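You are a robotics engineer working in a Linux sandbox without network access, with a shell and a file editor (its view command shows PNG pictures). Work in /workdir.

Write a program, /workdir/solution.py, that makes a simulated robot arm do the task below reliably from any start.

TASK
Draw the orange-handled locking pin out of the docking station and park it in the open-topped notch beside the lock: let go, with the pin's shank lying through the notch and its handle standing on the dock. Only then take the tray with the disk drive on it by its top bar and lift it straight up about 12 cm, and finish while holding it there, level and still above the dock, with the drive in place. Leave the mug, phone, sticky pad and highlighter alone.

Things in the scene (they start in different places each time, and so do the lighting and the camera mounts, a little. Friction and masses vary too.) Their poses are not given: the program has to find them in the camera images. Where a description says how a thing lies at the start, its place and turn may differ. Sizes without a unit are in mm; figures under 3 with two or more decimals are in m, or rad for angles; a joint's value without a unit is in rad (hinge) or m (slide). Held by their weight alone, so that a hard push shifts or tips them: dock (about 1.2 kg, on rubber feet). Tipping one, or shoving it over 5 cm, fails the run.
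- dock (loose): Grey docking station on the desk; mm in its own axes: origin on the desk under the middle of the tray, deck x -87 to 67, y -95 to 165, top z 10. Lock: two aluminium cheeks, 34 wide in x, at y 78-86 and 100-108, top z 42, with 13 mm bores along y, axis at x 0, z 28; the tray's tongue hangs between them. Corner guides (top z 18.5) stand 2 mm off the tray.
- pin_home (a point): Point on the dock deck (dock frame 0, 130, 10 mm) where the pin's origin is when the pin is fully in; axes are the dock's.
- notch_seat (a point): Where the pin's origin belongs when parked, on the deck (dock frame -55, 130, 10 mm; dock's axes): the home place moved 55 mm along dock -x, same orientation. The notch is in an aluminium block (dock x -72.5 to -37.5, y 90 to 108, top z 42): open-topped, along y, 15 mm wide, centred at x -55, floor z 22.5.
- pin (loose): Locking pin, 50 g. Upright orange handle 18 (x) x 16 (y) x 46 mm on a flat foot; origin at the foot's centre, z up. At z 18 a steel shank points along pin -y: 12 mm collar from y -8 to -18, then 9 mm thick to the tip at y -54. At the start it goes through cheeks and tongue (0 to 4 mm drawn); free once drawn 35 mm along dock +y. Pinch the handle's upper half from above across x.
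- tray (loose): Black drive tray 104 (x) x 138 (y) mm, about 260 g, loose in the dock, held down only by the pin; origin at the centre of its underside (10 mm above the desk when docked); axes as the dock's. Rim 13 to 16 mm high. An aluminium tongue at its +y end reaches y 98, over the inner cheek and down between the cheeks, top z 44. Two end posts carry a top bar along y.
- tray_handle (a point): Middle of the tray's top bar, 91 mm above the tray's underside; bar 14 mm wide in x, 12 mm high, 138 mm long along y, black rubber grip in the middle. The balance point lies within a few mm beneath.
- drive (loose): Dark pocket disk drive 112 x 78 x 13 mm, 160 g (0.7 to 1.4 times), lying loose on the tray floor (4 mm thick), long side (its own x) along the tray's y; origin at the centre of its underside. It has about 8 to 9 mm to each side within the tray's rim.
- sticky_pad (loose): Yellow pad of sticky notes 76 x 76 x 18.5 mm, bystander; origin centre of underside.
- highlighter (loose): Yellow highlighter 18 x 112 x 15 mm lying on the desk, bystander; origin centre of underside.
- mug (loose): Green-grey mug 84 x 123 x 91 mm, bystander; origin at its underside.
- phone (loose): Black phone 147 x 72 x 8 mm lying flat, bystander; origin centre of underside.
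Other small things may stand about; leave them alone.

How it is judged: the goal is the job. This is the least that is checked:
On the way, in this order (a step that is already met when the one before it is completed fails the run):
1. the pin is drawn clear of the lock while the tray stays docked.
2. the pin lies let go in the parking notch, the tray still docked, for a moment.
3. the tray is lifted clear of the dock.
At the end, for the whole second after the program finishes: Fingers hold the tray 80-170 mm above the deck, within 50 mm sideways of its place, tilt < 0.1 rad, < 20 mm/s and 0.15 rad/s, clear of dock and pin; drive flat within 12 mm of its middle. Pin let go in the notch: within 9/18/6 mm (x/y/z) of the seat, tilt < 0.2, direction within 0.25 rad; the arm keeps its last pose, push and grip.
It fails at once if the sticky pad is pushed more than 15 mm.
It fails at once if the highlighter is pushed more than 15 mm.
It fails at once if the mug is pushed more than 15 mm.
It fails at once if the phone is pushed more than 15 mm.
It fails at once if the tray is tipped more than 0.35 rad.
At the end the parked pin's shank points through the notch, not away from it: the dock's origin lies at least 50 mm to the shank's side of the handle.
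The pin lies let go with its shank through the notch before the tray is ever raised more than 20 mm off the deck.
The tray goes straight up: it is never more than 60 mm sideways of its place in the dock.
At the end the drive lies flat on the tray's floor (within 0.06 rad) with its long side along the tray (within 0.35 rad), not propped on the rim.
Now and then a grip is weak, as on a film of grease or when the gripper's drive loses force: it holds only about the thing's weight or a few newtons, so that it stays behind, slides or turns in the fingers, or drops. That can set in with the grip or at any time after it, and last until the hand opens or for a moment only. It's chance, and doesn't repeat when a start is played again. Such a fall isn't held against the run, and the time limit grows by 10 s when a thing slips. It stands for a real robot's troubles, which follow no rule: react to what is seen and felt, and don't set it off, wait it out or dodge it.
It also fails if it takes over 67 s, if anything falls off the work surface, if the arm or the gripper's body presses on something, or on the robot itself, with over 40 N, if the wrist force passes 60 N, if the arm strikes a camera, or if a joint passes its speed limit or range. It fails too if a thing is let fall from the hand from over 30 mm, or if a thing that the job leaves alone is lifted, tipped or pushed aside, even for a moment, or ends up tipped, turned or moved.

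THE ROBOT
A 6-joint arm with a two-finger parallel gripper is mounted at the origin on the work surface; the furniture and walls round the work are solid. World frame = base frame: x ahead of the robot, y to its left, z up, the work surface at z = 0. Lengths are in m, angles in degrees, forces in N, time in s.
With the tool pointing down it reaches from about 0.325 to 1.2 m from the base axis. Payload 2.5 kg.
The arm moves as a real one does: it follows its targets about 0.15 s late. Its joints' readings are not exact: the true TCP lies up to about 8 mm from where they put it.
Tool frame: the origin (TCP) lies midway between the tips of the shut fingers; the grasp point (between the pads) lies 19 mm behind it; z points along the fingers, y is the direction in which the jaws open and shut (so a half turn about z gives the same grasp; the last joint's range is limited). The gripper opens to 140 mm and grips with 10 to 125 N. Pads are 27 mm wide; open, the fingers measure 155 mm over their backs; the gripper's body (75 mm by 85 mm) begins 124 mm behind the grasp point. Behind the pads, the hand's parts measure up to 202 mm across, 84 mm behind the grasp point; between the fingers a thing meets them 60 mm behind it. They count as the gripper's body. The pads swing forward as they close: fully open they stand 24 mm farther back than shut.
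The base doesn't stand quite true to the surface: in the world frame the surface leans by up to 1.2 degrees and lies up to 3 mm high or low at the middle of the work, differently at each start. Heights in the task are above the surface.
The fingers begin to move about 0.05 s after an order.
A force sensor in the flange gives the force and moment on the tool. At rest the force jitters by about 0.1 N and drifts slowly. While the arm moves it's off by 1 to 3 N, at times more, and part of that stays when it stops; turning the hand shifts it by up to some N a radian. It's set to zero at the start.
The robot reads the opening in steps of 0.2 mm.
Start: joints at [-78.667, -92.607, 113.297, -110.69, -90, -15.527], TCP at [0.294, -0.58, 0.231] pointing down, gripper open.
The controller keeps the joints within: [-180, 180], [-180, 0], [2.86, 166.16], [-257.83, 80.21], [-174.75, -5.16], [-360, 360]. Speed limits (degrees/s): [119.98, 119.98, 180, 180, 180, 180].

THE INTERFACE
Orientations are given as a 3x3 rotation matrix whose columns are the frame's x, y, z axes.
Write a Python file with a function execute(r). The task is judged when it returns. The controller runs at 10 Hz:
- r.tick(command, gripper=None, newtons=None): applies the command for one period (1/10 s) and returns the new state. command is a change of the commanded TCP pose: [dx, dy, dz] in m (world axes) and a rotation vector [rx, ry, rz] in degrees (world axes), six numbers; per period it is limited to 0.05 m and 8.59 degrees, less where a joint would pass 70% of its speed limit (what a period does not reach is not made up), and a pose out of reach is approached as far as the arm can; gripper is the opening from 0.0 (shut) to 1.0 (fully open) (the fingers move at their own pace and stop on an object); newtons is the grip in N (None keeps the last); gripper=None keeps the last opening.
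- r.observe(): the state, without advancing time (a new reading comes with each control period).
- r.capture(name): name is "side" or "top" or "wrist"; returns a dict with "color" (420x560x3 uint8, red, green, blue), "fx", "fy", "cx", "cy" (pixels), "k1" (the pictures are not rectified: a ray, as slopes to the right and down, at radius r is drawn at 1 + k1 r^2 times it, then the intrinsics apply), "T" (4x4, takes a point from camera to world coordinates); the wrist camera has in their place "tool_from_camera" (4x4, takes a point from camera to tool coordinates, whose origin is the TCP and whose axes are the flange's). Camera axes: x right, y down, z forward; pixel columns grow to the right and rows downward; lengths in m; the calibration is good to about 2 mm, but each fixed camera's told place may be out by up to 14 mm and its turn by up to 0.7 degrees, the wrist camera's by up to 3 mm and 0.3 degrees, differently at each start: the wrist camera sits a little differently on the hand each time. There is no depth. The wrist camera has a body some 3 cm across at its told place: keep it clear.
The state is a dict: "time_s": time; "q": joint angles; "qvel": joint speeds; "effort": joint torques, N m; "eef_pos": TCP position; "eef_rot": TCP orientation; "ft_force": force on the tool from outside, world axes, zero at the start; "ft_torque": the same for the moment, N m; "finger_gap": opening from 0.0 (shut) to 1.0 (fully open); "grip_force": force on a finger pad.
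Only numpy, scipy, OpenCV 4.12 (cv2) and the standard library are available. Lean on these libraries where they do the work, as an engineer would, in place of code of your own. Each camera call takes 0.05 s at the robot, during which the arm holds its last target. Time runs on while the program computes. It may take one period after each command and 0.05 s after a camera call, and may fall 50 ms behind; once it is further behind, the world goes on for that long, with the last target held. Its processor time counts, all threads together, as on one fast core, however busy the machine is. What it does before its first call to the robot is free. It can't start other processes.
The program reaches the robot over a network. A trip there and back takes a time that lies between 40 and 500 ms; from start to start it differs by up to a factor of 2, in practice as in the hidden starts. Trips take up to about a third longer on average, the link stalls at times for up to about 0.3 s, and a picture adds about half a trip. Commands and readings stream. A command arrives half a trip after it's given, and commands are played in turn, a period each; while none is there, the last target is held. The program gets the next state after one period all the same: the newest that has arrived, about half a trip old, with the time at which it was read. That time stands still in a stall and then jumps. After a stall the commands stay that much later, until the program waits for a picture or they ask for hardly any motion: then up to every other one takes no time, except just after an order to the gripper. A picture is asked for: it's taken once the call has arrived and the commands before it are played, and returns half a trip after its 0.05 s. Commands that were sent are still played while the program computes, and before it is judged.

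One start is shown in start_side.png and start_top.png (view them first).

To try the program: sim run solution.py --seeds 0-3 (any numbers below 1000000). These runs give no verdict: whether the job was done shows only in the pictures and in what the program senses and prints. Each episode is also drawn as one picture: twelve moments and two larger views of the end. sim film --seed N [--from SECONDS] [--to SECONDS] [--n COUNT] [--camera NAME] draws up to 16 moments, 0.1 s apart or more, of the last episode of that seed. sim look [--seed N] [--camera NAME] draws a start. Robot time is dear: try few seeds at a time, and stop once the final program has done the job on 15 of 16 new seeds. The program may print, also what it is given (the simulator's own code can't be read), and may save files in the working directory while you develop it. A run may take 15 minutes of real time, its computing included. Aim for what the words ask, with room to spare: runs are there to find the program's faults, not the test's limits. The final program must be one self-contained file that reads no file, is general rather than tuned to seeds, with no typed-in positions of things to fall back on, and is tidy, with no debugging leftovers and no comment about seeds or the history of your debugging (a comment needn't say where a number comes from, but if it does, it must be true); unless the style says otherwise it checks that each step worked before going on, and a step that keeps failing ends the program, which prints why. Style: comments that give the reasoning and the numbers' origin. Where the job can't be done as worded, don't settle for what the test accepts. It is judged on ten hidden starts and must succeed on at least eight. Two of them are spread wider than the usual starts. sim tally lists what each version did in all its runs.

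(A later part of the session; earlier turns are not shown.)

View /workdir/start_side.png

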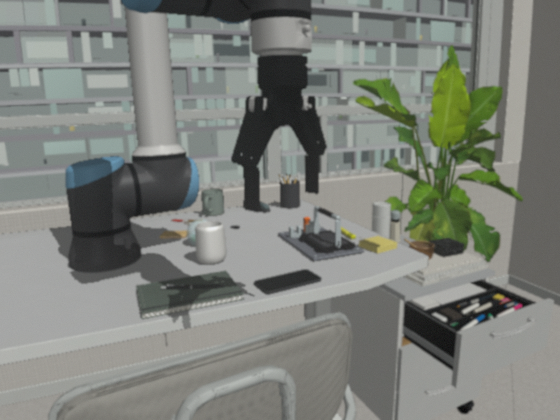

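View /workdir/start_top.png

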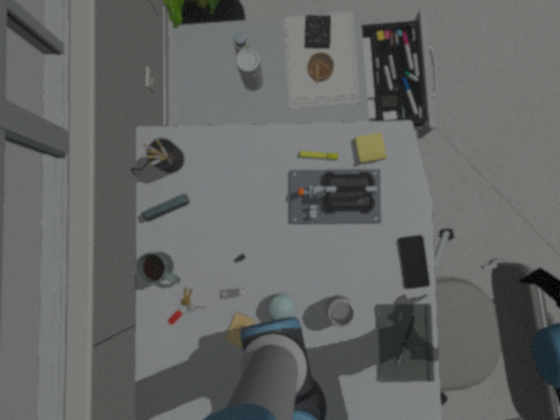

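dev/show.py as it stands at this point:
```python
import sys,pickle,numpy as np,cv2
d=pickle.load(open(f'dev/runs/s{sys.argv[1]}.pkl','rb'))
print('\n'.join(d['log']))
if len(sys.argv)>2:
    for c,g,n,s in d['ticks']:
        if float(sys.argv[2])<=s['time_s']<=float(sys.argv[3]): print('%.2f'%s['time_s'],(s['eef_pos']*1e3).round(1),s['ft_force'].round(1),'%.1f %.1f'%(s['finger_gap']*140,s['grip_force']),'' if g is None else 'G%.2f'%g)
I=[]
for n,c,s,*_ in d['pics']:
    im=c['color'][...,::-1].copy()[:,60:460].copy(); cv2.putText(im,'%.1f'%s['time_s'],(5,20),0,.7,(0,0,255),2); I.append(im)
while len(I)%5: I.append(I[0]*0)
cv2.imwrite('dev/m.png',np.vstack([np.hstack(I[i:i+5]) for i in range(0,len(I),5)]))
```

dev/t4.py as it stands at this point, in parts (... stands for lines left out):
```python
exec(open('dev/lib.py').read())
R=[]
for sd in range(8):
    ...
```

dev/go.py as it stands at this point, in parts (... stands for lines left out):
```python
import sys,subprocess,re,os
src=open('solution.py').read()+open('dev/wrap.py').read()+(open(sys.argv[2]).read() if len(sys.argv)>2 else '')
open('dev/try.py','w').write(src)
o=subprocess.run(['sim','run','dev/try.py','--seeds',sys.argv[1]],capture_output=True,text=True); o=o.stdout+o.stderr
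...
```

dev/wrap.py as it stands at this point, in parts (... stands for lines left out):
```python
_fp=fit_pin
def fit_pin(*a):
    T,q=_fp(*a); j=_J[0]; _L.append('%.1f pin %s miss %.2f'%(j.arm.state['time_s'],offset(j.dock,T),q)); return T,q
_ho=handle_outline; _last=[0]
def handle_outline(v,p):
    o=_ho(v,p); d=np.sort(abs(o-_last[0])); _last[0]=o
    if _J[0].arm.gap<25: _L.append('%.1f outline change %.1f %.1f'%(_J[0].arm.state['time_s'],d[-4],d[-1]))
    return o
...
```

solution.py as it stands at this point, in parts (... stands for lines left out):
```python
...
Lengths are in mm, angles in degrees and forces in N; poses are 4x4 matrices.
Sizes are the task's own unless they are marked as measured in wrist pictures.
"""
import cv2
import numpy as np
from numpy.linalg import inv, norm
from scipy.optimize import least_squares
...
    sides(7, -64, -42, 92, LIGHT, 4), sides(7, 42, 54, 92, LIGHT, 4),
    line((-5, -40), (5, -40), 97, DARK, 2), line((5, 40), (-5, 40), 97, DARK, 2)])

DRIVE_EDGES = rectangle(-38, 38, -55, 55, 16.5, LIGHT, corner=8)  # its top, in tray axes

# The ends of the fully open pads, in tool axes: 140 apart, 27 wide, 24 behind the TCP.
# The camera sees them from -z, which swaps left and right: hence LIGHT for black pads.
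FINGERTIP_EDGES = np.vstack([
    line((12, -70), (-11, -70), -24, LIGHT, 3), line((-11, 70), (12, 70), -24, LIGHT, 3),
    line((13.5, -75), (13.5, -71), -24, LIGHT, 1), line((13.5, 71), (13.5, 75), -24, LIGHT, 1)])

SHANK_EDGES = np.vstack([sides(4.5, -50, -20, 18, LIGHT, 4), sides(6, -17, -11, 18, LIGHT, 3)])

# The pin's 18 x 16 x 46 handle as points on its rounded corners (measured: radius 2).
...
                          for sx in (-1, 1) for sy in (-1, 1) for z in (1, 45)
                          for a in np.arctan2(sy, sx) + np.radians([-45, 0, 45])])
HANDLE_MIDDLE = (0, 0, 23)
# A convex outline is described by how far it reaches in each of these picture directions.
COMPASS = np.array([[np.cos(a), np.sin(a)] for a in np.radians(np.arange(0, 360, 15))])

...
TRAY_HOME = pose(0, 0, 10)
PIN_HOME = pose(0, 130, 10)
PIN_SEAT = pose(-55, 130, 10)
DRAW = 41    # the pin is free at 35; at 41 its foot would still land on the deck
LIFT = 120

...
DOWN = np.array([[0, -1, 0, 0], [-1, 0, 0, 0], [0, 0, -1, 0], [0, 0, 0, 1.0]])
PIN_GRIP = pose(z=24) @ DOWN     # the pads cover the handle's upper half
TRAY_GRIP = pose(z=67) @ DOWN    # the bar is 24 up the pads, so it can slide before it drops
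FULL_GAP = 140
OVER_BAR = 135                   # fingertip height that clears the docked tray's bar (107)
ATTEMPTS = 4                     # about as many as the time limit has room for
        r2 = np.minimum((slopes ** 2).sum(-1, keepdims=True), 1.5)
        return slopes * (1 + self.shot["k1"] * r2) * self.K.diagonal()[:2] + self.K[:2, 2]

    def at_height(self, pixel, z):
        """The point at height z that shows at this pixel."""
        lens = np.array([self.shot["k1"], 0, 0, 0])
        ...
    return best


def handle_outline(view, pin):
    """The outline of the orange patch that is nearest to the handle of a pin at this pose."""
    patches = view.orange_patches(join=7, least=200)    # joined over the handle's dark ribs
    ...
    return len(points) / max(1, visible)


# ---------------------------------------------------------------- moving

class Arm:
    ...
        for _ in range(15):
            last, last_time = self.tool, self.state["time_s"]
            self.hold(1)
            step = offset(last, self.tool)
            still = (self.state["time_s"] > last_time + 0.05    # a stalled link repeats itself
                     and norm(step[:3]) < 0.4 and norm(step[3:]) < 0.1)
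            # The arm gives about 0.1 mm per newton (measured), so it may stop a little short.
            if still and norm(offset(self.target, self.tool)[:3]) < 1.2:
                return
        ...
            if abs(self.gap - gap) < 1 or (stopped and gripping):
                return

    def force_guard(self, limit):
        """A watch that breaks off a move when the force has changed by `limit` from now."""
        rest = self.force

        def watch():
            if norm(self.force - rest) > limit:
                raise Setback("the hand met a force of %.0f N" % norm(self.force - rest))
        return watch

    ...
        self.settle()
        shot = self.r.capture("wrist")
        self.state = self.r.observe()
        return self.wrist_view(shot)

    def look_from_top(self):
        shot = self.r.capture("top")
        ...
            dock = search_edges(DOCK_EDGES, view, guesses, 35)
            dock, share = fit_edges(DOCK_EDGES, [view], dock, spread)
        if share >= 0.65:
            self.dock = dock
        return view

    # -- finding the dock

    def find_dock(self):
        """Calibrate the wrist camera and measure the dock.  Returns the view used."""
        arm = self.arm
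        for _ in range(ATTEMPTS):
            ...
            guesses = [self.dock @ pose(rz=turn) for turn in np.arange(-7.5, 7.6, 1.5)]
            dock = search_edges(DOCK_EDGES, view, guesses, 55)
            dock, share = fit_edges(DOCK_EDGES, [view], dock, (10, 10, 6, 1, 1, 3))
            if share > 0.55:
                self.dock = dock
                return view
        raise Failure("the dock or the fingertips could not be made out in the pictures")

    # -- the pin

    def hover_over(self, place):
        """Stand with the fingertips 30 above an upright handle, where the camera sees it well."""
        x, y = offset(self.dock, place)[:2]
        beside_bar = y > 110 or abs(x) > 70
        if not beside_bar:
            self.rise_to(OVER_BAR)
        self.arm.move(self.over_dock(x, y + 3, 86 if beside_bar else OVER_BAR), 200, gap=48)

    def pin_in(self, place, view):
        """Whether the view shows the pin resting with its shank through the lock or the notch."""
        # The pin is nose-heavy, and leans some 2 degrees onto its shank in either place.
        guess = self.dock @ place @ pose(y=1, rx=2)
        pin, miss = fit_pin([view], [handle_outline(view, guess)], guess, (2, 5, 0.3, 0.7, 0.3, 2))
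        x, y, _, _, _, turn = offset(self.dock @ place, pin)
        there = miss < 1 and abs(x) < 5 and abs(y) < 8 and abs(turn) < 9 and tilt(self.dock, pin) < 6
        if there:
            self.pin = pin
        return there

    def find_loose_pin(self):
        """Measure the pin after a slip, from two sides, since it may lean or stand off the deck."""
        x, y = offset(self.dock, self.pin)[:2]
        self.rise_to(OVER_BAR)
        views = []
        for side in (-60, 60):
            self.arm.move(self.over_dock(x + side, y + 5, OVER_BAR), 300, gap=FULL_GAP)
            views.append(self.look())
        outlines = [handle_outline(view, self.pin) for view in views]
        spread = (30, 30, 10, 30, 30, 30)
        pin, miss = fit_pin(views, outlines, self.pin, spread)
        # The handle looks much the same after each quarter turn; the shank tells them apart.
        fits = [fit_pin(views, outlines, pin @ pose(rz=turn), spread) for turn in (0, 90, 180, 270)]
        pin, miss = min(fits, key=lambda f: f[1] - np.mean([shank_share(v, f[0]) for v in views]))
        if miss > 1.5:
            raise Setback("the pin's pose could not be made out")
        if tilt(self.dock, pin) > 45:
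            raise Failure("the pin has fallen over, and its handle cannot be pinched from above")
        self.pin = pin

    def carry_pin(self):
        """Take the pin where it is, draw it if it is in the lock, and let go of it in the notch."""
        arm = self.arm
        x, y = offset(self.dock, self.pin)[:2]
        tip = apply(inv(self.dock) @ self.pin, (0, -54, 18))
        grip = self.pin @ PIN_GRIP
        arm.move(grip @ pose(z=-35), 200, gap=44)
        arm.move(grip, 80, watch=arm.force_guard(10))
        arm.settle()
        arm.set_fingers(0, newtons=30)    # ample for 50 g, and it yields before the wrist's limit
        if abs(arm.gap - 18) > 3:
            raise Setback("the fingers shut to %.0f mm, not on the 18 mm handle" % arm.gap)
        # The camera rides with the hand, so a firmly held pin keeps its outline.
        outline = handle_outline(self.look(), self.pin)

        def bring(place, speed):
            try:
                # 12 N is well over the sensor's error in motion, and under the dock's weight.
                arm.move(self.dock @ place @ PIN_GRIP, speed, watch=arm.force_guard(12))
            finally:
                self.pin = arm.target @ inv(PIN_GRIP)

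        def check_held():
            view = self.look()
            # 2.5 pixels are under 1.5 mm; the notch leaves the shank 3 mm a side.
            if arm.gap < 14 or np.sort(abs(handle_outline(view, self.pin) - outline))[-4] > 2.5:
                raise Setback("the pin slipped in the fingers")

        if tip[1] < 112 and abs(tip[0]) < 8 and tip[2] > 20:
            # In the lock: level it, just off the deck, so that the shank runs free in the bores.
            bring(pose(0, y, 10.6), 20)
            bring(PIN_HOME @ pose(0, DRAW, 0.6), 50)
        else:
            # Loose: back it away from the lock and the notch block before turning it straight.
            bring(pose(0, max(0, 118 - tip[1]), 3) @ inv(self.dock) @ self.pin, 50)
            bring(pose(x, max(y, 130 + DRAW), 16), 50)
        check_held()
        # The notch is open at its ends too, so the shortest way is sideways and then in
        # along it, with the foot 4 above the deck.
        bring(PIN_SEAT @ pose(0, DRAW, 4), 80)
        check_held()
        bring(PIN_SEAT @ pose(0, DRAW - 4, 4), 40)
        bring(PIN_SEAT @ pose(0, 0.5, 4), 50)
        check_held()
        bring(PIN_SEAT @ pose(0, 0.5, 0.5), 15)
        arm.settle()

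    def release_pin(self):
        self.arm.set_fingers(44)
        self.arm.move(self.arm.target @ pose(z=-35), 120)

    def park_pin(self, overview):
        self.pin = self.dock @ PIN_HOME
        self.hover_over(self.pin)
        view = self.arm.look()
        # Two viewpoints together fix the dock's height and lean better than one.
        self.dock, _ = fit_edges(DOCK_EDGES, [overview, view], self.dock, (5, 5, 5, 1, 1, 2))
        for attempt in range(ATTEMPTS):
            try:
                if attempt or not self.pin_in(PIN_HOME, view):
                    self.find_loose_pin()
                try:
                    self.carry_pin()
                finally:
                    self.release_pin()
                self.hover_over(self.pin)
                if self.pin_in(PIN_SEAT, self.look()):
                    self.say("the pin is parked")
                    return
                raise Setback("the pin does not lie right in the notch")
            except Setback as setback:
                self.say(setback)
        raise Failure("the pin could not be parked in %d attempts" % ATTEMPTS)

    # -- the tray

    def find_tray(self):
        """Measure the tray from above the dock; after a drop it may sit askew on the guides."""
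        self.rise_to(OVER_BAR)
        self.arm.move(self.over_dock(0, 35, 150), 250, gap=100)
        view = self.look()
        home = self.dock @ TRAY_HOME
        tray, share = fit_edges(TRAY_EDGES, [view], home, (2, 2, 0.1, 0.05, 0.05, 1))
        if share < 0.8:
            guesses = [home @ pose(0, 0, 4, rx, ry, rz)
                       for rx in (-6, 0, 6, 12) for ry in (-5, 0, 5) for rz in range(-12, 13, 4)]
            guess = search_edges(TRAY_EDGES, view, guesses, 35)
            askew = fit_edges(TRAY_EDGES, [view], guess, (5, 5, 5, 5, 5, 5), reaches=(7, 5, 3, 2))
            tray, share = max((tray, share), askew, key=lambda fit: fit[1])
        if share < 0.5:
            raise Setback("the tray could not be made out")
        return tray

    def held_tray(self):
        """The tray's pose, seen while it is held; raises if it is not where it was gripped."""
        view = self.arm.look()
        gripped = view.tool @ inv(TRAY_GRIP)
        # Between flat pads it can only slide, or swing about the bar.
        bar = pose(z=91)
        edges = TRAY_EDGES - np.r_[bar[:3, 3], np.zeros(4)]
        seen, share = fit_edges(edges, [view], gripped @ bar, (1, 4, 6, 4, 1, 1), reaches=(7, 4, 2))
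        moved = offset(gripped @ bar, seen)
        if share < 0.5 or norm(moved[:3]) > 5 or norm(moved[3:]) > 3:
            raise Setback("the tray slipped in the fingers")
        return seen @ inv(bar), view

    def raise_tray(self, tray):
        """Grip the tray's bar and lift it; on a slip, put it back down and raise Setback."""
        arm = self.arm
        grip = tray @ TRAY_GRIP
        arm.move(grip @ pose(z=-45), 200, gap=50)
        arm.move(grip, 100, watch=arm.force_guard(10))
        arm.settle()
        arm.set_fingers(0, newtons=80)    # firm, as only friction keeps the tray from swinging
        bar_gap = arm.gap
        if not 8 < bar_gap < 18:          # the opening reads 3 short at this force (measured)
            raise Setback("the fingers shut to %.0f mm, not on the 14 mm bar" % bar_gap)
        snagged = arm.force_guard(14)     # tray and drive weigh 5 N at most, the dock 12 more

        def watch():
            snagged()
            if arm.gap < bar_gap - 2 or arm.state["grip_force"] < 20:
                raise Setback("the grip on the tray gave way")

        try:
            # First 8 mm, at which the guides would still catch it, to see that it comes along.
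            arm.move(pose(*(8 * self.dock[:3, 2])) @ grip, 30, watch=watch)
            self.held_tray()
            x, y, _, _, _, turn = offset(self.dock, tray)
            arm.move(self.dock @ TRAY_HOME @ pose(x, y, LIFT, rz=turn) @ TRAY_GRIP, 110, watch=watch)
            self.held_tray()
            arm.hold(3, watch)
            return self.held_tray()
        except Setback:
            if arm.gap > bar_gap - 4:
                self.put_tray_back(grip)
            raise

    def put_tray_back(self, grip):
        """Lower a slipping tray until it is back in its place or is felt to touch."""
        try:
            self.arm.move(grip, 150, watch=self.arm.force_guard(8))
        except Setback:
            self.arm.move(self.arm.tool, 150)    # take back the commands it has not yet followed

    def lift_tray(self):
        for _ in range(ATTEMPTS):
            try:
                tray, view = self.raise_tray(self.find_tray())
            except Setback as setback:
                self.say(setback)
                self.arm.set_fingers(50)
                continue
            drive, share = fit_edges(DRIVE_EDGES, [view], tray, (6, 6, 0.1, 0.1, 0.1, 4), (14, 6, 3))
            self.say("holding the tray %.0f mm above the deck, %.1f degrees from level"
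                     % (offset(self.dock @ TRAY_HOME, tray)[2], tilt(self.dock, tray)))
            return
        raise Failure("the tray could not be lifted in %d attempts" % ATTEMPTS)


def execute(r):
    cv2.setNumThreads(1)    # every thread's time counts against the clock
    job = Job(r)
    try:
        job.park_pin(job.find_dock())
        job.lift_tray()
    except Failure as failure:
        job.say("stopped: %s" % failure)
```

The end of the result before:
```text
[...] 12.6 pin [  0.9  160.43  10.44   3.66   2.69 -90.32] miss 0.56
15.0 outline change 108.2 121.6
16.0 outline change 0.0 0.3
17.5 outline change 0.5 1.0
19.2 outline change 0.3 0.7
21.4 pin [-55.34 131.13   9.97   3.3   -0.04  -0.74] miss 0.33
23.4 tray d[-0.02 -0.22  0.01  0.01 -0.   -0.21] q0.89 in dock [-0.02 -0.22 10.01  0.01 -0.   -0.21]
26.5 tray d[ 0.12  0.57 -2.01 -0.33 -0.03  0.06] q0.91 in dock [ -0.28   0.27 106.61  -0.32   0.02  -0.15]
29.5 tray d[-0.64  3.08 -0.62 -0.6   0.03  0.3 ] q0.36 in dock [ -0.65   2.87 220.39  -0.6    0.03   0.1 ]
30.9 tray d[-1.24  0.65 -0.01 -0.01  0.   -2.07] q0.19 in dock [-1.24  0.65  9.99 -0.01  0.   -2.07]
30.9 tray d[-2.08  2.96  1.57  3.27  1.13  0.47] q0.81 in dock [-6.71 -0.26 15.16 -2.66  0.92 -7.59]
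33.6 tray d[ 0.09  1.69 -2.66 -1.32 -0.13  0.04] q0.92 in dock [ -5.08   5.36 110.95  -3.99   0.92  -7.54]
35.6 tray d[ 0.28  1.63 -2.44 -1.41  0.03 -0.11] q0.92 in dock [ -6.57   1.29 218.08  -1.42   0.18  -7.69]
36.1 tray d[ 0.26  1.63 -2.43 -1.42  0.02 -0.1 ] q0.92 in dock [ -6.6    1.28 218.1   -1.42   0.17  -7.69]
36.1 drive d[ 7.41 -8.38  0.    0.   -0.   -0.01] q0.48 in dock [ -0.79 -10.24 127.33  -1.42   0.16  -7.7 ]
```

```bash
cd /workdir; python3 dev/show.py 11 28.9 31 | tail -22; python3 dev/show.py 9 >/dev/null; cp dev/m.png dev/m2.png; python3 dev/show.py 12 > /dev/null; python3 - <<'E'
exec(open('dev/lib.py').read())
ims=[]
for sd in (8,12,13):
    d,V,D=load(sd)
    ims.append(np.vstack([draw(V[-1],[],3,.45)[330:900,450:1080],draw(V[-4],[],3,.45)[150:1050,450:1080]]))
cv2.imwrite('dev/m.png',np.hstack(ims))
E
sim film --seed 9 --from 9.8 --to 11.3 --n 16 --camera wrist
```

View /workdir/dev/m2.png

View /workdir/dev/m.png

```text
27.4 tray d[-0.22 -0.21 -1.58 -0.06 -0.3   0.11] q0.78 in dock [ -0.51  -0.4  107.02  -0.02  -0.24  -0.06]
29.9 tray d[-1.43 -0.78 -0.63 -1.1  -0.07 -0.5 ] q0.23 in dock [ -0.66  -1.87 220.25   0.48   0.6   -0.91]
28.93 [ 578.8 -127.5  190.1] [-0.7  0.2 -3.9] 10.3 85.1 
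29.02 [ 578.8 -127.4  195.3] [-0.9  0.4 -3.9] 10.3 85.1 
29.12 [ 578.8 -127.3  198.3] [-1.   0.7 -4.4] 10.3 85.1 
29.23 [ 578.8 -127.3  199.6] [-1.1  0.8 -4. ] 10.3 85.1 
29.32 [ 578.7 -127.3  199.9] [-1.2  0.6 -3.9] 10.3 85.1 
29.42 [ 578.8 -127.3  200. ] [-1.   0.1 -4.3] 10.3 85.1 
29.52 [ 578.9 -127.5  200. ] [-0.9 -0.1 -4. ] 10.3 85.1 
29.62 [ 579.  -127.7  200. ] [-1.1  0.1 -3.8] 11.4 63.6 G0.12
29.73 [ 579.3 -127.9  200.4] [-1.1  0.2  0.2] 16.8 0.0 G0.12
29.82 [ 579.3 -127.8  200.4] [-1.1  0.4  0. ] 16.8 0.0 G0.12
30.04 [ 579.3 -127.9  200.4] [-1.4  0.4  0.3] 16.8 0.0 G0.12
30.14 [ 579.4 -127.9  199.5] [-1.7  0.1  0.4] 15.9 0.0 G0.00
30.24 [ 579.4 -127.9  195.9] [-1.4  0.2  1.2] 0.2 0.0 G0.00
30.34 [ 579.4 -128.   188.9] [-1.4 -0.   1.2] 0.0 0.0 G0.00
30.44 [ 579.3 -128.1  178.7] [-1.5  0.8  1.3] 0.0 0.0 
30.54 [ 579.3 -128.2  166.3] [-0.2  1.4  1.4] 0.0 0.0 
30.64 [ 579.3 -128.4  152.4] [-0.6  1.1  0.7] 0.0 0.0 
30.74 [ 579.4 -128.8  137.8] [-0.8  0.7  0.8] 0.0 0.0 
30.84 [ 579.4 -129.   123.4] [-1.2  0.4  0.7] 0.0 0.0 
30.94 [ 579.4 -129.3  109.9] [-18.9   9.4 107.4] 0.0 67.7 
picture: /workdir/pics/part_0_9.png
```

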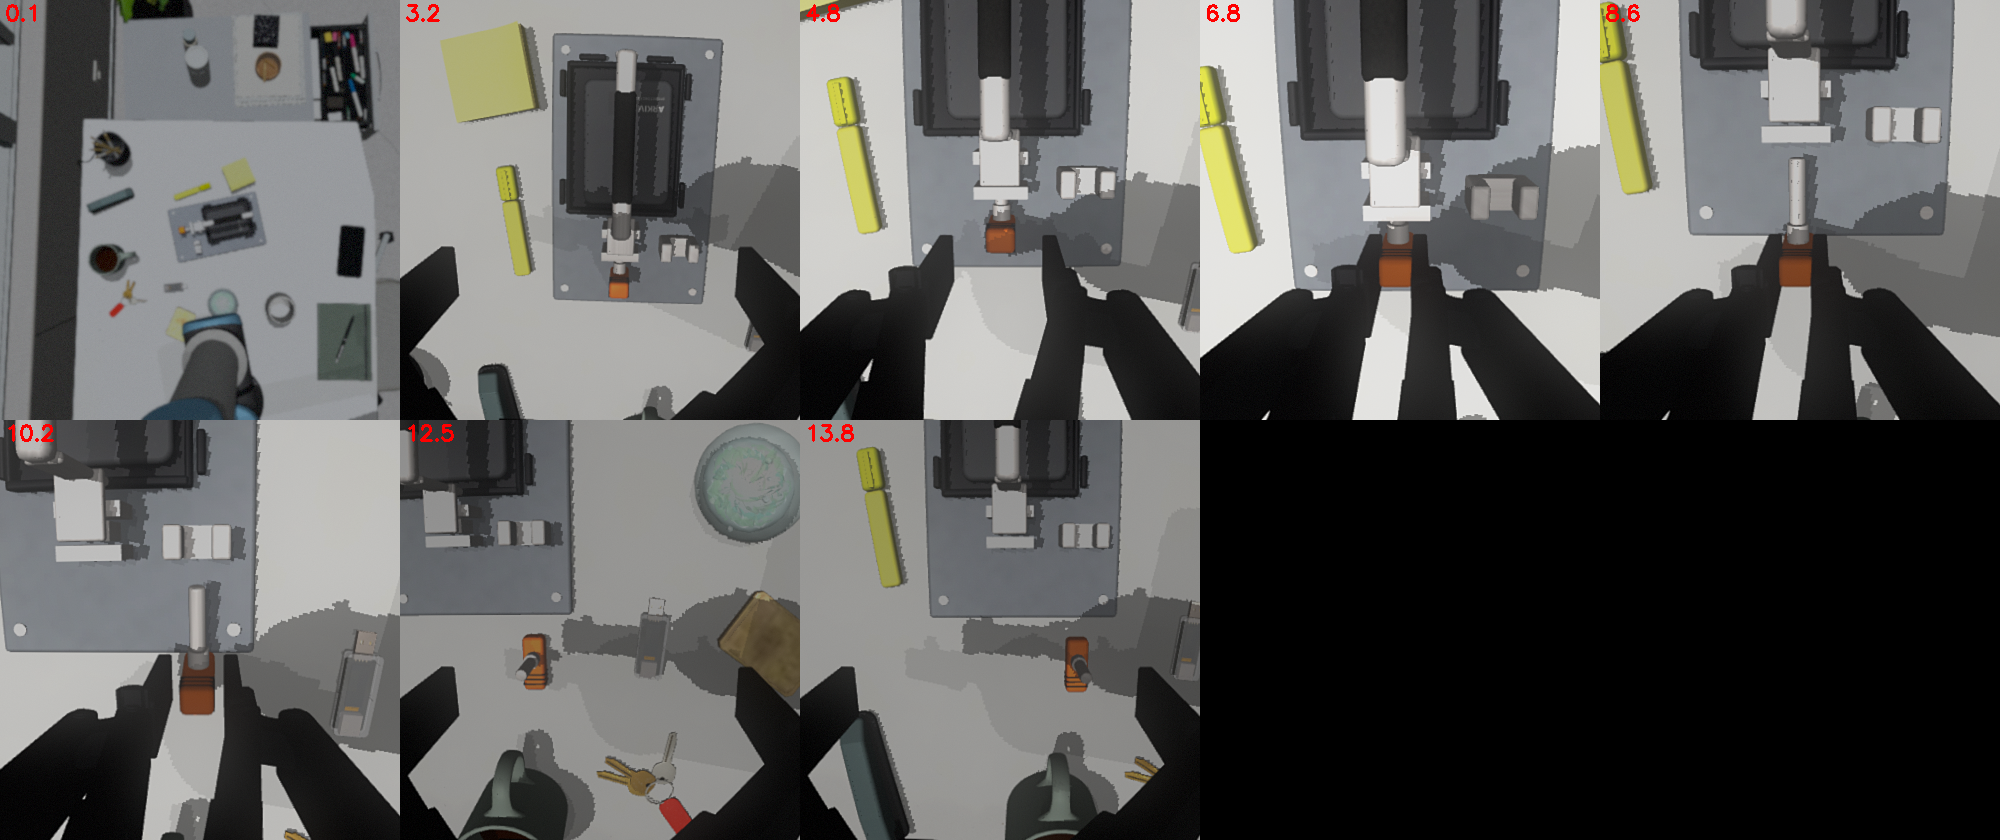

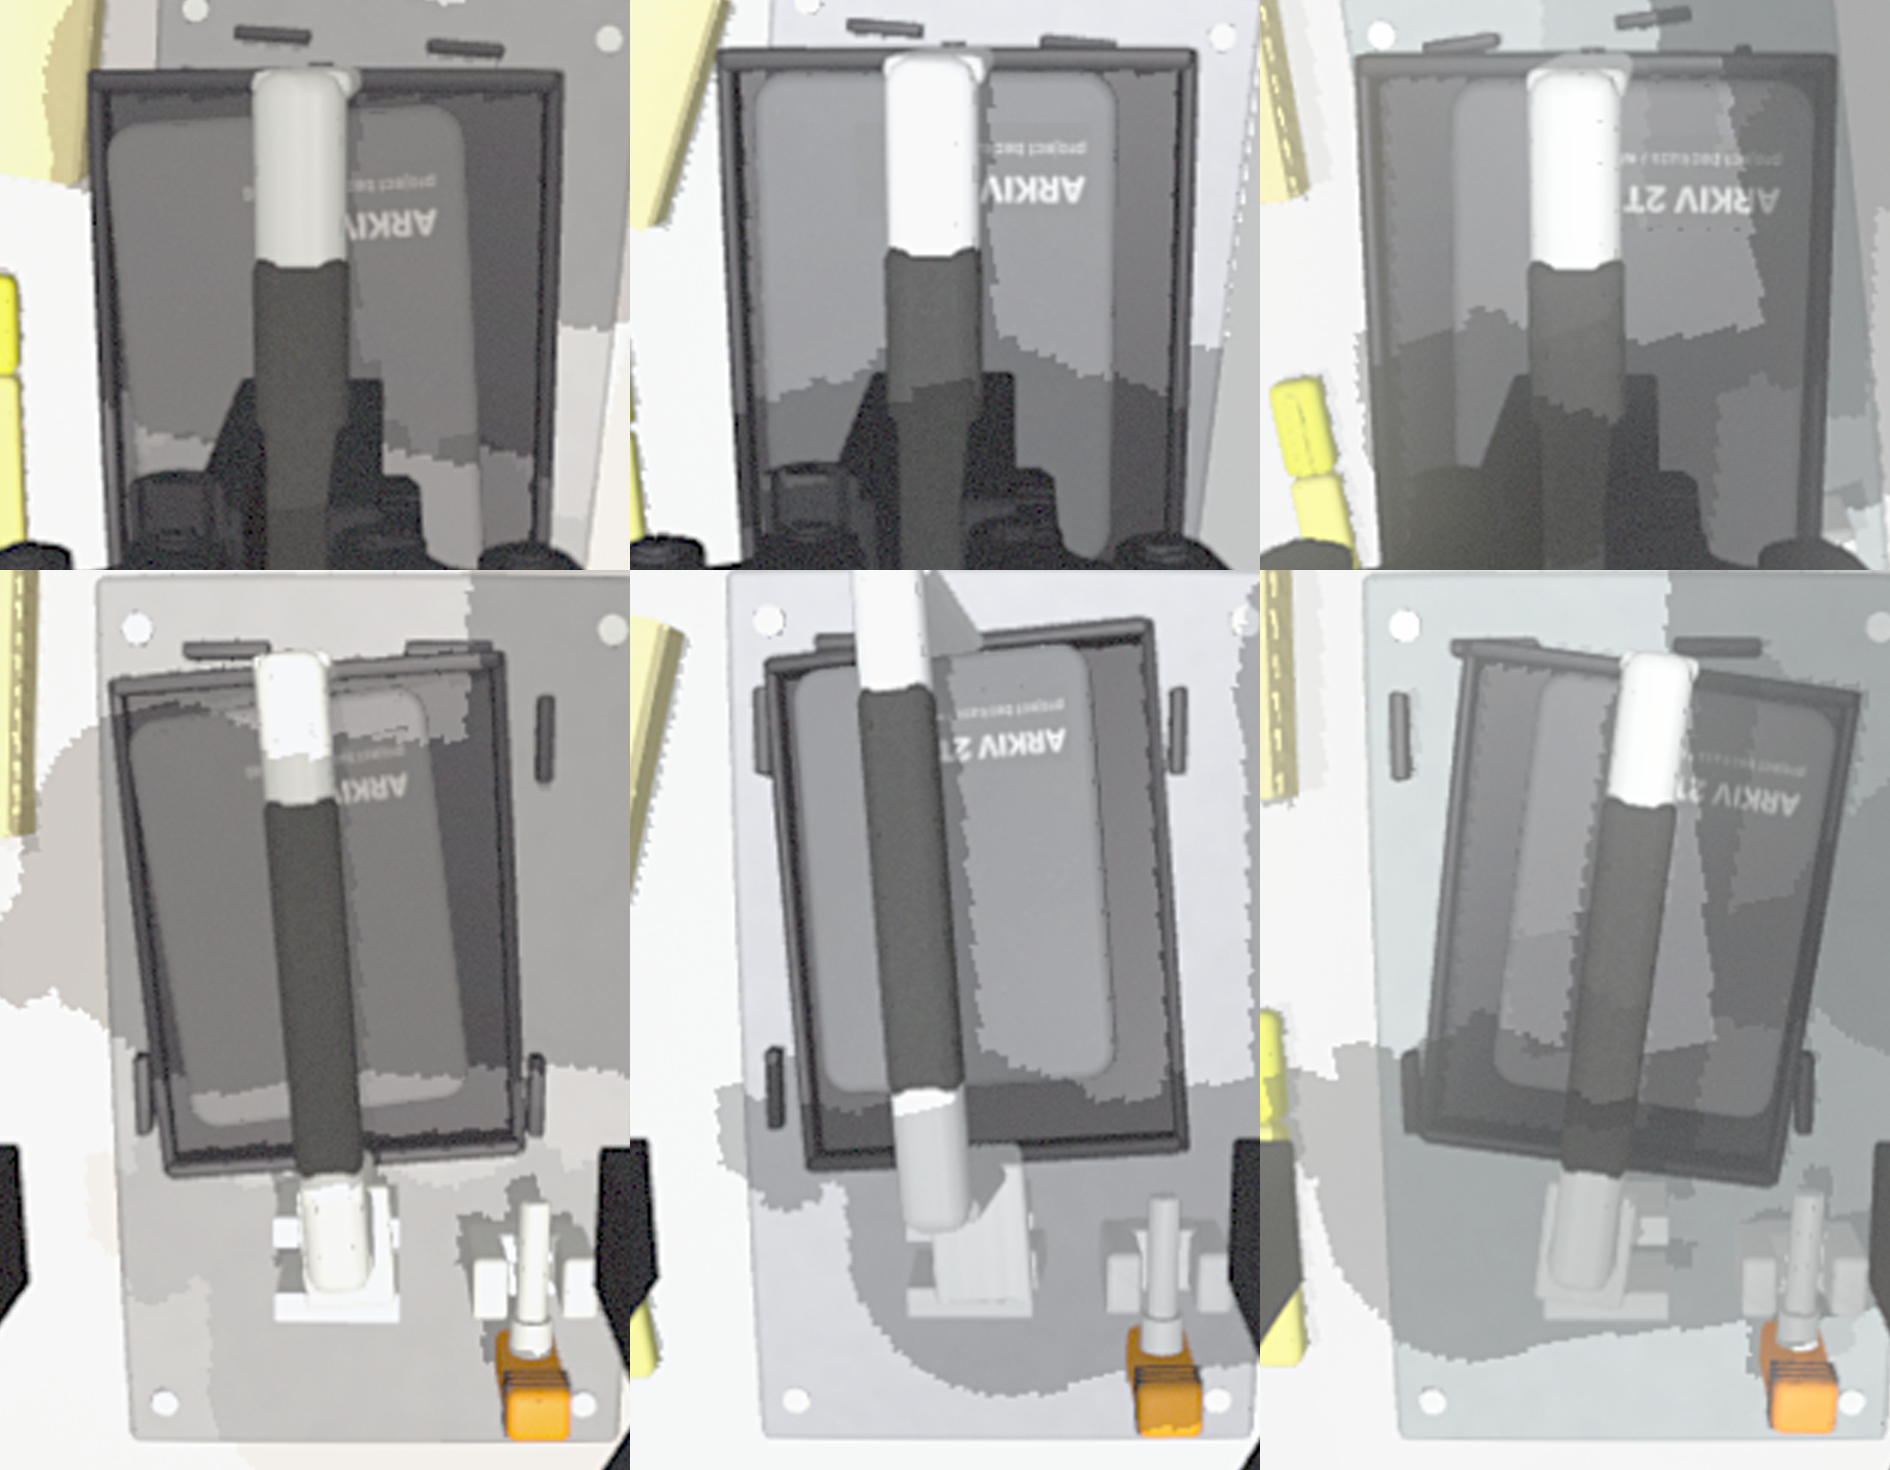

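```bash
cd /workdir; python3 - <<'E'
s=open('solution.py').read()
def between(a,b,new):
    global s
    i=s.index(a); j=s.index(b,i); s=s[:i]+new+s[j:]
between('DRIVE_EDGES =','\n# The ends of the fully','''# The drive's top in the tray's axes, less 1 for its rounded edge: the half that the
# camera sees of a held tray, on either side of the bar.
DRIVE_EDGES = np.vstack([
    sides(38, -47, 10, 16.5, LIGHT),
    line((-30, -55), (-14, -55), 16.5, LIGHT, 4), line((16, -55), (30, -55), 16.5, LIGHT, 4)])
''')
between('SHANK_EDGES =','# A convex outline','''# The pin's 18 x 16 x 46 handle is a smaller box grown by its corner radius (measured).
HANDLE_ROUNDING = 2.5
HANDLE_MIDDLE = pose(z=23)
HANDLE_CORE = (np.array([[x, y, z] for x in (-1, 1) for y in (-1, 1) for z in (-1, 1)])
               * (np.array([9, 8, 23]) - HANDLE_ROUNDING))
SHANK_TIP = (0, -54, 18)
''')
s=s.replace("DRAW = 41    # the pin is free at 35; at 41 its foot would still land on the deck","DRAW = 38    # the pin is free at 35; much farther, and a slip would drop it off the deck")
between('def handle_outline','# ---------------------------------------------------------------- moving','''def handle_pixels(view, pin):
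    """The orange patch that is nearest to the handle of a pin at this pose."""
    patches = view.orange_patches(join=7, least=200)    # joined over the handle's dark ribs
    if not patches:
        raise Setback("the pin's handle is not in sight")
    expected = view.project((pin @ HANDLE_MIDDLE)[:3, 3])
    return min(patches, key=lambda patch: norm(patch.mean(0) - expected))


def outline_of(patch):
    return (patch @ COMPASS.T).max(0) + 0.3    # it lies just outside the pixels' centres


def fit_pin(views, patches, guess, spread):
    """Fit the handle to its orange patches.  Returns the pin's pose and the mean miss in pixels."""
    spread, outlines = np.array(spread, float), [outline_of(patch) for patch in patches]
    middle = guess @ HANDLE_MIDDLE

    def cost(x):
        core = apply(middle @ pose(*x), HANDLE_CORE)
        return np.concatenate([
            (view.project(core) @ COMPASS.T + HANDLE_ROUNDING * view.scale(core)).max(0) - outline
            for view, outline in zip(views, outlines)] + [x / spread])

    result = least_squares(cost, np.zeros(6), loss="soft_l1", x_scale=spread, ftol=1e-3)
    return middle @ pose(*result.x) @ inv(HANDLE_MIDDLE), abs(result.fun[:-6]).mean()


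def shank_evidence(view, patch, pin):
    """How well the picture bears out a shank where this pose puts it; more is better."""
    # The shank's two silhouette edges should show, light on the inside.
    eye = apply(inv(pin), view.camera[:3, 3]) - SHANK_TIP
    x, z = 4.5 * np.array([eye[2], -eye[0]]) / np.hypot(eye[0], eye[2])
    edges = np.vstack([line((x, -52), (x, -20), 18 + z, LIGHT, 4),
                       line((-x, -20), (-x, -52), 18 - z, LIGHT, 4)])
    shown = len(match_edges(view, edges, pin, 3)[0]) / len(edges)
    # And the handle should be orange except where the shank is in front of it.
    seen, handle, shank = (np.zeros(view.grey.shape, np.uint8) for _ in range(3))
    seen[patch[:, 1], patch[:, 0]] = 1
    cv2.fillConvexPoly(handle, cv2.convexHull(patch.astype(np.int32)), 1)
    if eye[1] < 46:    # the camera is before the face that carries the shank
        ends = apply(pin, [(0, -8, 18), SHANK_TIP])
        root, tip = np.rint(view.project(ends)).astype(int).tolist()
        cv2.line(shank, root, tip, 1, int(11 * view.scale(ends).mean()))
    wrong = (seen == shank)[handle > 0].mean()
    return shown - 4 * wrong    # the shank hides up to a quarter of the handle


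def locate_pin(views, last, dock):
    """The pose of a pin that has come to rest in any way, from two views side by side."""
    patches = [handle_pixels(view, last) for view in views]
    middle = np.mean([view.at_height(patch.mean(0), dock[2, 3] + 20)
                      for view, patch in zip(views, patches)], axis=0)
    place = dock @ pose(*apply(inv(dock), middle))
    standing = (20, 20, 20, 20, 20, 20)
    lying = (20, 20, 20, 1, 30, 1)    # flat on a face, so it can only turn about the vertical
    starts = [(pose(rz=turn), standing) for turn in (0, 45)]
    starts += [(pose(rz=turn) @ pose(rx=-90), lying) for turn in (0, 60, 120)]
    pin, miss = min((fit_pin(views, patches, place @ turn @ inv(HANDLE_MIDDLE), spread)
                     for turn, spread in starts), key=lambda fit: fit[1])
    # The outline is much the same after a quarter turn or end for end; the shank decides.
    twins = [pin @ HANDLE_MIDDLE @ pose(ry=flip) @ pose(rz=turn) @ inv(HANDLE_MIDDLE)
             for flip in (0, 180) for turn in (0, 90, 180, 270)]
    twins = [T for T in twins if tilt(dock, T) < 110 and apply(inv(dock) @ T, SHANK_TIP)[2] > -8]
    if miss > 1.3 or not twins:    # a true fit misses by about half a pixel
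        raise Setback("the pin's pose could not be made out")
    return max(twins, key=lambda T: sum(shank_evidence(view, patch, T)
                                        for view, patch in zip(views, patches)))


''')
s=s.replace('''    def at_height(self''','''    def scale(self, points):
        """Pixels per mm at these points."""
        return self.K[0, 0] / apply(self.from_world, points)[:, 2:]

    def at_height(self''')
between('    # -- the pin','def execute','''    # -- the pin

    def look_at_pin(self):
        """Look from where the fingertips clear an upright handle by 30, or else the tray's bar."""
        x, y = offset(self.dock, self.pin)[:2]
        if y < 115:
            self.rise_to(OVER_BAR)
        self.arm.move(self.over_dock(x, y + 3, OVER_BAR if y < 115 else 86), 200, gap=PIN_GAP)
        return self.look()

    def pin_lies_in(self, place, view, slack):
        """Whether the pin rests in the lock or the notch, at most `slack` out along its shank."""
        # The pin is nose-heavy, and leans about 2 degrees onto its shank in either place.
        guess = self.dock @ place @ pose(y=1, rx=2)
        patch = handle_pixels(view, guess)
        pin, miss = fit_pin([view], [patch], guess, (2, slack, 0.3, 0.5, 0.3, 2))
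        x, y, _, _, _, turn = offset(self.dock @ place, pin)
        if miss > 1 or abs(x) > 5 or abs(y) > slack or abs(turn) > 9 or tilt(self.dock, pin) > 6:
            return False
        self.pin = pin
        return True

    def find_loose_pin(self):
        """Measure the pin from two sides, since after a slip it may lean or be off the deck."""
        x, y = offset(self.dock, self.pin)[:2]
        self.rise_to(OVER_BAR)
        views = []
        for side in (-55, 55):
            self.arm.move(self.over_dock(x + side, y + 25, OVER_BAR), 300, gap=FULL_GAP)
            views.append(self.look())
        self.pin = locate_pin(views, self.pin, self.dock)

    def release_pin(self):
        self.arm.set_fingers(PIN_GAP)
        self.arm.move(self.arm.target @ pose(z=-40), 120)

    def stand_pin_up(self):
        """Raise a fallen pin about the edge of its foot until it will settle upright."""
        heading = (inv(self.dock) @ self.pin)[:3, 2]
        # Axes on the surface under the foot, with y along the handle.
        hinge = (self.dock @ pose(*offset(self.dock, self.pin)[:3])
                 @ pose(z=-8.5, rz=np.degrees(np.arctan2(-heading[0], heading[1]))))
        # The hand swings from leaning 30 degrees one way to 43 the other: any flatter, and
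        # its body would be down at the height of the mug or the tray's bar.  The last 17
        # degrees are left to gravity; the foot is wide enough to right it from about 24.
        grip = pose(0, 32, 10, rx=-30) @ DOWN
        self.arm.grasp(hinge @ grip, PIN_GAP, 17, PIN_NEWTONS)
        for angle in (25, 50, 73):
            self.arm.move(hinge @ pose(z=2, rx=angle) @ grip, 60, watch=self.arm.force_guard(12))
        self.arm.settle()

    def carry_pin(self):
        """Take the standing pin, draw it if it is in the lock, and set it down in the notch."""
        arm = self.arm
        start = inv(self.dock) @ self.pin
        (x, y, z), tip = start[:3, 3], apply(start, SHANK_TIP)
        arm.grasp(self.pin @ PIN_GRIP, PIN_GAP, 18, PIN_NEWTONS)
        # The camera rides with the hand, so a firmly held pin keeps its outline.
        outline = outline_of(handle_pixels(self.look(), self.pin))

        def bring(place, speed):
            # 12 N is well over the sensor's error in motion, and under the loaded dock's weight.
            snagged = arm.force_guard(12)

            def watch():
                if arm.gap < 14:
                    raise Setback("the pin slipped out of the fingers")
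                self.pin = arm.tool @ inv(PIN_GRIP)
                snagged()

            arm.move(self.dock @ place @ PIN_GRIP, speed, watch=watch)

        def check_held():
            change = abs(outline_of(handle_pixels(self.look(), self.pin)) - outline)
            # 3 pixels are about 1.5 mm, half the play that the notch leaves each side.
            if np.percentile(change, 85) > 3:
                raise Setback("the pin slipped in the fingers")

        if tip[1] < 110 and abs(tip[0]) < 8 and tip[2] > 20:
            # In the lock: level it, just off the deck, so that the shank runs free in the bores.
            bring(pose(0, y, 10.8), 20)
            bring(PIN_HOME @ pose(0, DRAW, 0.8), 50)
        else:
            # Loose: get it above the deck and clear of lock and notch, then turn it straight.
            bring(pose(0, max(0, 116 - tip[1]), max(2, 14 - z)) @ start, 50)
            bring(pose(x, max(y, PIN_HOME[1, 3] + DRAW), 14), 50)
        check_held()
        # The notch is open at its ends too, so the shortest way is sideways and then in
        # along it.  With the foot 2 above the deck the shank clears the notch's floor by 3.
        bring(PIN_SEAT @ pose(0, DRAW, 2), 80)
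        check_held()
        bring(PIN_SEAT @ pose(0, DRAW - 2, 2), 40)    # line up on the notch as just seen
        bring(PIN_SEAT @ pose(0, 0.5, 2), 50)
        check_held()
        bring(PIN_SEAT @ pose(0, 0.5, 0.5), 15)
        arm.settle()

    def park_pin(self):
        """Look at the pin and do what its state calls for, until it is seen parked."""
        for attempts_left in range(ATTEMPTS, -1, -1):
            try:
                view = self.look_at_pin()
                if self.pin_lies_in(PIN_SEAT, view, slack=8):    # the tip is through up to 14
                    self.say("the pin is parked")
                    return
                if not attempts_left:
                    break
                if not self.pin_lies_in(PIN_HOME, view, slack=22):    # still through a whole cheek
                    self.find_loose_pin()
                try:
                    if tilt(self.dock, self.pin) > 60:
                        self.say("the pin has fallen over; standing it up")
                        self.stand_pin_up()
                    else:
                        self.carry_pin()
                finally:
                    self.release_pin()
            except Setback as setback:
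                self.say(setback)
        raise Failure("the pin could not be parked in %d attempts" % ATTEMPTS)

    # -- the tray

    def find_tray(self):
        """Measure the tray from above the dock; after a drop it may sit askew on the guides."""
        self.rise_to(OVER_BAR)
        self.arm.move(self.over_dock(0, 35, 155), 250, gap=100)
        view = self.look()
        home = self.dock @ TRAY_HOME
        tray, share = fit_edges(TRAY_EDGES, [view], home, (2, 2, 0.1, 0.05, 0.05, 1))
        if share < 0.75:
            guesses = [home @ pose(0, 0, 6, rx, ry, rz)
                       for rx in (-6, 0, 6, 12) for ry in (-6, 0, 6) for rz in range(-16, 17, 4)]
            guess = search_edges(TRAY_EDGES, view, guesses, 35)
            askew = fit_edges(TRAY_EDGES, [view], guess, (5, 5, 8, 5, 5, 5), reaches=(7, 5, 3, 2))
            tray, share = max((tray, share), askew, key=lambda fit: fit[1])
        if share < TRUE_FIT:
            raise Setback("the tray could not be made out")
        return tray

    def bar_in_hand(self):
        """Look at the held tray.  Returns the pose of its bar in tool axes."""
        view = self.arm.look()
        edges = TRAY_EDGES - np.r_[BAR[:3, 3], np.zeros(4)]
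        gripped = view.tool @ inv(TRAY_GRIP) @ BAR
        fits = []
        # Between flat pads the tray can only slide, or swing about the bar.
        for swing, slide in product((0, -7, 7), (0, 8, 16)):
            fits.append(fit_edges(edges, [view], gripped @ pose(z=-slide, rx=swing),
                                  (1, 4, 6, 4, 1, 1), reaches=(7, 4, 2)))
            if fits[-1][1] > 0.75:
                break
        bar, share = max(fits, key=lambda fit: fit[1])
        if share < TRUE_FIT or self.arm.gap < 7:
            raise Setback("the tray is no longer in the fingers")
        return inv(view.tool) @ bar

    def raise_tray(self, tray):
        """Grip the tray's bar, lift it, and see that it hangs level and still."""
        arm = self.arm
        arm.grasp(tray @ TRAY_GRIP, TRAY_GAP, 14, TRAY_NEWTONS)
        first = self.bar_in_hand()
        rest = arm.target @ first
        x, y, _, _, _, turn = offset(self.dock, tray)
        goal = self.dock @ TRAY_HOME @ pose(x, y, LIFT, rz=turn) @ BAR
        # The pads press down by some 5 N as they shut, and the load weighs up to 5 N;
        # a dock that came along would add 12.
        snagged = arm.force_guard(16)

        def watch():
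            if arm.gap < 7 or arm.state["grip_force"] < TRAY_NEWTONS / 4:
                raise Setback("the grip on the tray gave way")
            snagged()

        try:
            # First 8 mm, at which the guides would still catch it, to see that it comes along.
            arm.move(pose(*(8 * self.dock[:3, 2])) @ arm.target, 30, watch=watch)
            bar = self.bar_in_hand()
            if not near(first, bar, 2, 2):
                raise Setback("the tray stayed behind")
            # A brief slip that leaves the bar well on the pads is made up for with the arm.
            for _ in range(ATTEMPTS):
                arm.move(goal @ inv(bar), 110, watch=watch)
                before = self.bar_in_hand()
                arm.hold(2, watch)
                bar = self.bar_in_hand()
                watch()
                # Two looks at a firmly held tray agree to about 0.1 mm and 0.1 degree.
                if not near(before, bar, 1, 0.7) or not near(first, bar, 14, 12):
                    break
                if near(goal, arm.tool @ bar, 8, 2):
                    return arm.tool @ bar @ inv(BAR)
            raise Setback("the tray is sliding in the fingers")
        except Setback:
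            self.put_tray_back(rest)
            raise

    def put_tray_back(self, rest):
        """Lower the tray, if it is still held, until its bar is just above its pose at rest.

        It may have slid, so each stage starts with a look.  The arm is stiff and the link
        is slow, so the last 40 mm, in which the tongue can meet the cheeks, are crept.
        """
        arm = self.arm

        def lower(height, speed):
            bar, touched = self.bar_in_hand(), arm.force_guard(8)

            def watch():
                if arm.gap < 7:
                    raise Setback("the tray has dropped")
                touched()

            if offset(rest, arm.target @ bar)[2] > height:
                arm.move(rest @ pose(z=height) @ inv(bar), speed, watch=watch)

        with suppress(Setback):    # touching down or losing it both leave only letting go
            for height, speed in ((40, 150), (18, 15), (2, 15)):
                if arm.gap > 7:
                    lower(height, speed)

    def check_drive(self, tray):
        """See in the last picture that the drive lies inside the rim of the held tray."""
        view = self.arm.last_view
        guesses = [tray @ pose(rz=turn) for turn in range(-9, 10, 3)]    # all the rim allows
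        drive = search_edges(DRIVE_EDGES, view, guesses, 14)             # 14 pixels are 9 mm
        _, share = fit_edges(DRIVE_EDGES, [view], drive, (2, 2, 0.1, 0.1, 0.1, 2), reaches=(3, 2))
        if share < 0.3:    # dark on dark, and an edge against the rim does not show at all
            raise Failure("the tray is held up, but the drive is not seen in place on it")

    def lift_tray(self):
        for _ in range(ATTEMPTS):
            try:
                tray = self.raise_tray(self.find_tray())
            except Setback as setback:
                self.say(setback)
                self.arm.set_fingers(TRAY_GAP)
                # A falling tray jolts the dock, so make sure of the pin before going on.
                self.rise_to(OVER_BAR + 15)
                self.arm.move(self.over_dock(*PIN_SEAT[:2, 3], OVER_BAR), 300)
                self.park_pin()
                continue
            self.check_drive(tray)
            self.say("holding the tray %.0f mm above the deck, %.1f degrees from level"
                     % (offset(self.dock @ TRAY_HOME, tray)[2], tilt(self.dock, tray)))
            return
        raise Failure("the tray could not be lifted in %d attempts" % ATTEMPTS)


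''')
s=s.replace("job.park_pin(job.find_dock())","job.find_dock()\n        job.park_pin()")
s=s.replace('''                self.dock = dock
                return view''','''                self.dock, self.pin = dock, dock @ PIN_HOME
                return''').replace("measure the dock.  Returns the view used.","measure the dock.")
s=s.replace("if share > 0.55:","if share > TRUE_FIT:")
s=s.replace("import cv2\n","from contextlib import suppress\nfrom itertools import product\n\nimport cv2\n",1)
s=s.replace('''def tilt(''','''def near(a, b, mm, degrees):
    change = offset(a, b)
    return norm(change[:3]) < mm and norm(change[3:]) < degrees


def tilt(''')
between('            step = offset(last','            # The arm gives','''            # A stalled link repeats its last state, which must not pass for standing still.
            still = self.state["time_s"] > last_time + 0.05 and near(last, self.tool, 0.4, 0.1)
''')
between('FULL_GAP = 140','\n\n# ---','''BAR = pose(z=91)                 # the bar's middle in the tray's axes
FULL_GAP = 140
PIN_GAP, TRAY_GAP = 44, 50       # openings on the way in: over 10 to spare each side
PIN_NEWTONS = 25                 # ample for 50 g, yet light, so that a jammed pin gives way
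TRAY_NEWTONS = 80                # firm, as only friction keeps the tray from swinging
OVER_BAR = 135                   # fingertip height that clears the docked tray's bar (107)
ATTEMPTS = 4                     # about as many as the time limit has room for
TRUE_FIT = 0.55                  # true fits met over 0.75 of their edges, false ones under 0.5
''')
s=s.replace('''    def force_guard(''','''    def grasp(self, grip, gap, width, newtons):
        """Go in along the fingers to this pose and shut them on a thing of this width."""
        self.move(grip @ pose(z=-45), 200, gap=gap)
        self.move(grip, 80, watch=self.force_guard(10))
        self.settle()
        self.set_fingers(0, newtons)
        # The pads give: the opening reads up to 4 short under a hard squeeze (measured).
        if not width - 6 < self.gap < width + 3:
            raise Setback("the fingers shut to %.0f mm on a %d mm part" % (self.gap, width))

    def force_guard(''')
s=s.replace('''            if norm(self.force - rest) > limit:
                raise Setback("the hand met a force of %.0f N" % norm(self.force - rest))''','''            push = norm(self.force - rest)
            if push > limit:
                self.move(self.tool, 400)    # take back the commands it has not yet followed
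                raise Setback("the hand met a force of %.0f N" % push)''')
s=s.replace('''        return self.wrist_view(shot)
''','''        self.last_view = self.wrist_view(shot)
        return self.last_view
''').replace('''told place

    @property''','''told place
        self.last_view = None

    @property''')
open('solution.py','w').write(s)
w=open('dev/wrap.py').read()
w=w.replace("_ho=handle_outline","_ho=outline_of").replace("def handle_outline(v,p):\n    o=_ho(v,p)","def outline_of(p):\n    o=_ho(p)")
w=w.replace("_L=[]\n","""_L=[]
_lp=locate_pin
def locate_pin(*a):
    T=_lp(*a); _L.append('LOCATED %s'%offset(_J[0].dock,T)); return T
""")
open('dev/wrap.py','w').write(w)
E
cat > dev/t5.py <<'E'
exec(open('dev/lib.py').read())
import time,solution
se=solution.shank_evidence; fp=solution.fit_pin
def se2(*a): e=se(*a); print('%.2f'%e,end=' '); return e
def fp2(*a): e=fp(*a); print('m%.2f'%e[1],end=' '); return e
solution.shank_evidence=se2; solution.fit_pin=fp2
for sd in map(int,sys.argv[1:]):
    d,V,D=load(sd); W=[v for v in V[1:] if v.s['finger_gap']>.95]
    for k in range(0,len(W)-1,2):
        t=time.time(); T=locate_pin(W[k:k+2],D@pose(-30,160,10),D); print('\n',sd,offset(D,T),time.time()-t)
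for sd in (0,1,2,3,4,5,6,7,8,12,13):
    d,V,D=load(sd); v=V[-1]; T,q=fit_edges(TRAY_EDGES,[v],v.tool@inv(TRAY_GRIP),(3,3,5,2,2,2))
    g=search_edges(DRIVE_EDGES,v,[T@pose(rz=t) for t in range(-9,10,3)],14); g,q2=fit_edges(DRIVE_EDGES,[v],g,(2,2,.1,.1,.1,2),(3,2)); print(sd,offset(T,g),q,q2)
E
python3 dev/t5.py 8 9 10 11 12 13
```

```text
m0.48 m1.51 m10.16 m7.42 m7.41 0.45 0.46 -0.55 -0.85 -0.66 -0.69 -0.85 -0.54 
 8 [ -0.11 167.31  13.09  15.7    0.04  -0.34] 0.04796266555786133
m1.22 m0.73 m1.09 m1.09 m1.09 -1.31 -1.10 -0.97 -1.40 -0.70 -0.90 -1.31 -1.62 -0.34 -0.55 -1.46 -1.40 
 9 [ -55.23  228.74   15.91    3.81  142.68 -104.05] 0.06495785713195801
m0.63 m0.43 m0.56 m0.56 m0.56 -0.96 -1.43 -0.99 -1.27 -0.64 -1.12 
 10 [-49.73 185.21   0.76 -69.69  -1.03  -3.3 ] 0.05132293701171875
m0.52 m0.52 m8.31 m7.18 m7.12 0.28 0.47 -0.84 -0.89 -0.84 -0.82 -0.85 -0.76 
 11 [-55.17 157.49  10.01   3.57   0.03  -1.58] 0.046282291412353516
m0.53 m1.44 m10.09 m7.37 m7.39 0.26 0.28 -0.08 -0.43 -0.58 -0.62 -0.45 -0.37 
 12 [ -0.58 156.17  11.19   3.15  -0.21   1.67] 0.047419071197509766
m0.44 m0.44 m9.62 m7.22 m7.20 0.43 0.48 -0.68 -0.64 -0.56 -0.34 -0.75 -0.46 
 13 [ -0.56 160.64  10.67   1.95  -0.52   1.12] 0.048700571060180664
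0 [ 2.16 -4.22  0.   -0.01 -0.   -0.67] 0.8918918918918919 0.85
1 [-0.84  0.9   0.04 -0.01 -0.01 -0.41] 0.918918918918919 1.0
2 [-0.22  0.03 -0.   -0.    0.   -0.29] 0.8378378378378378 1.0
3 [ 0.07 -8.84 -0.25 -0.    0.    0.12] 0.918918918918919 0.8181818181818182
4 [-1.15  0.78  0.04 -0.01 -0.   -0.11] 0.9444444444444444 0.8888888888888888
5 [-0.48  2.23  0.02 -0.   -0.    0.52] 0.8 1.0
6 [-3.53  2.04  0.04 -0.   -0.    0.61] 0.8108108108108109 1.0
7 [ 0.19 -0.85  0.01  0.   -0.   -0.38] 0.7567567567567568 1.0
8 [ 5.23 -4.4   0.04 -0.01 -0.01  3.44] 0.9428571428571428 0.7
12 [ 4.54 -8.64 -0.34 -0.01 -0.01 -0.13] 0.918918918918919 1.0
13 [-8.03 -8.2  -0.34 -0.01 -0.   -0.45] 0.918918918918919 0.6818181818181818
```

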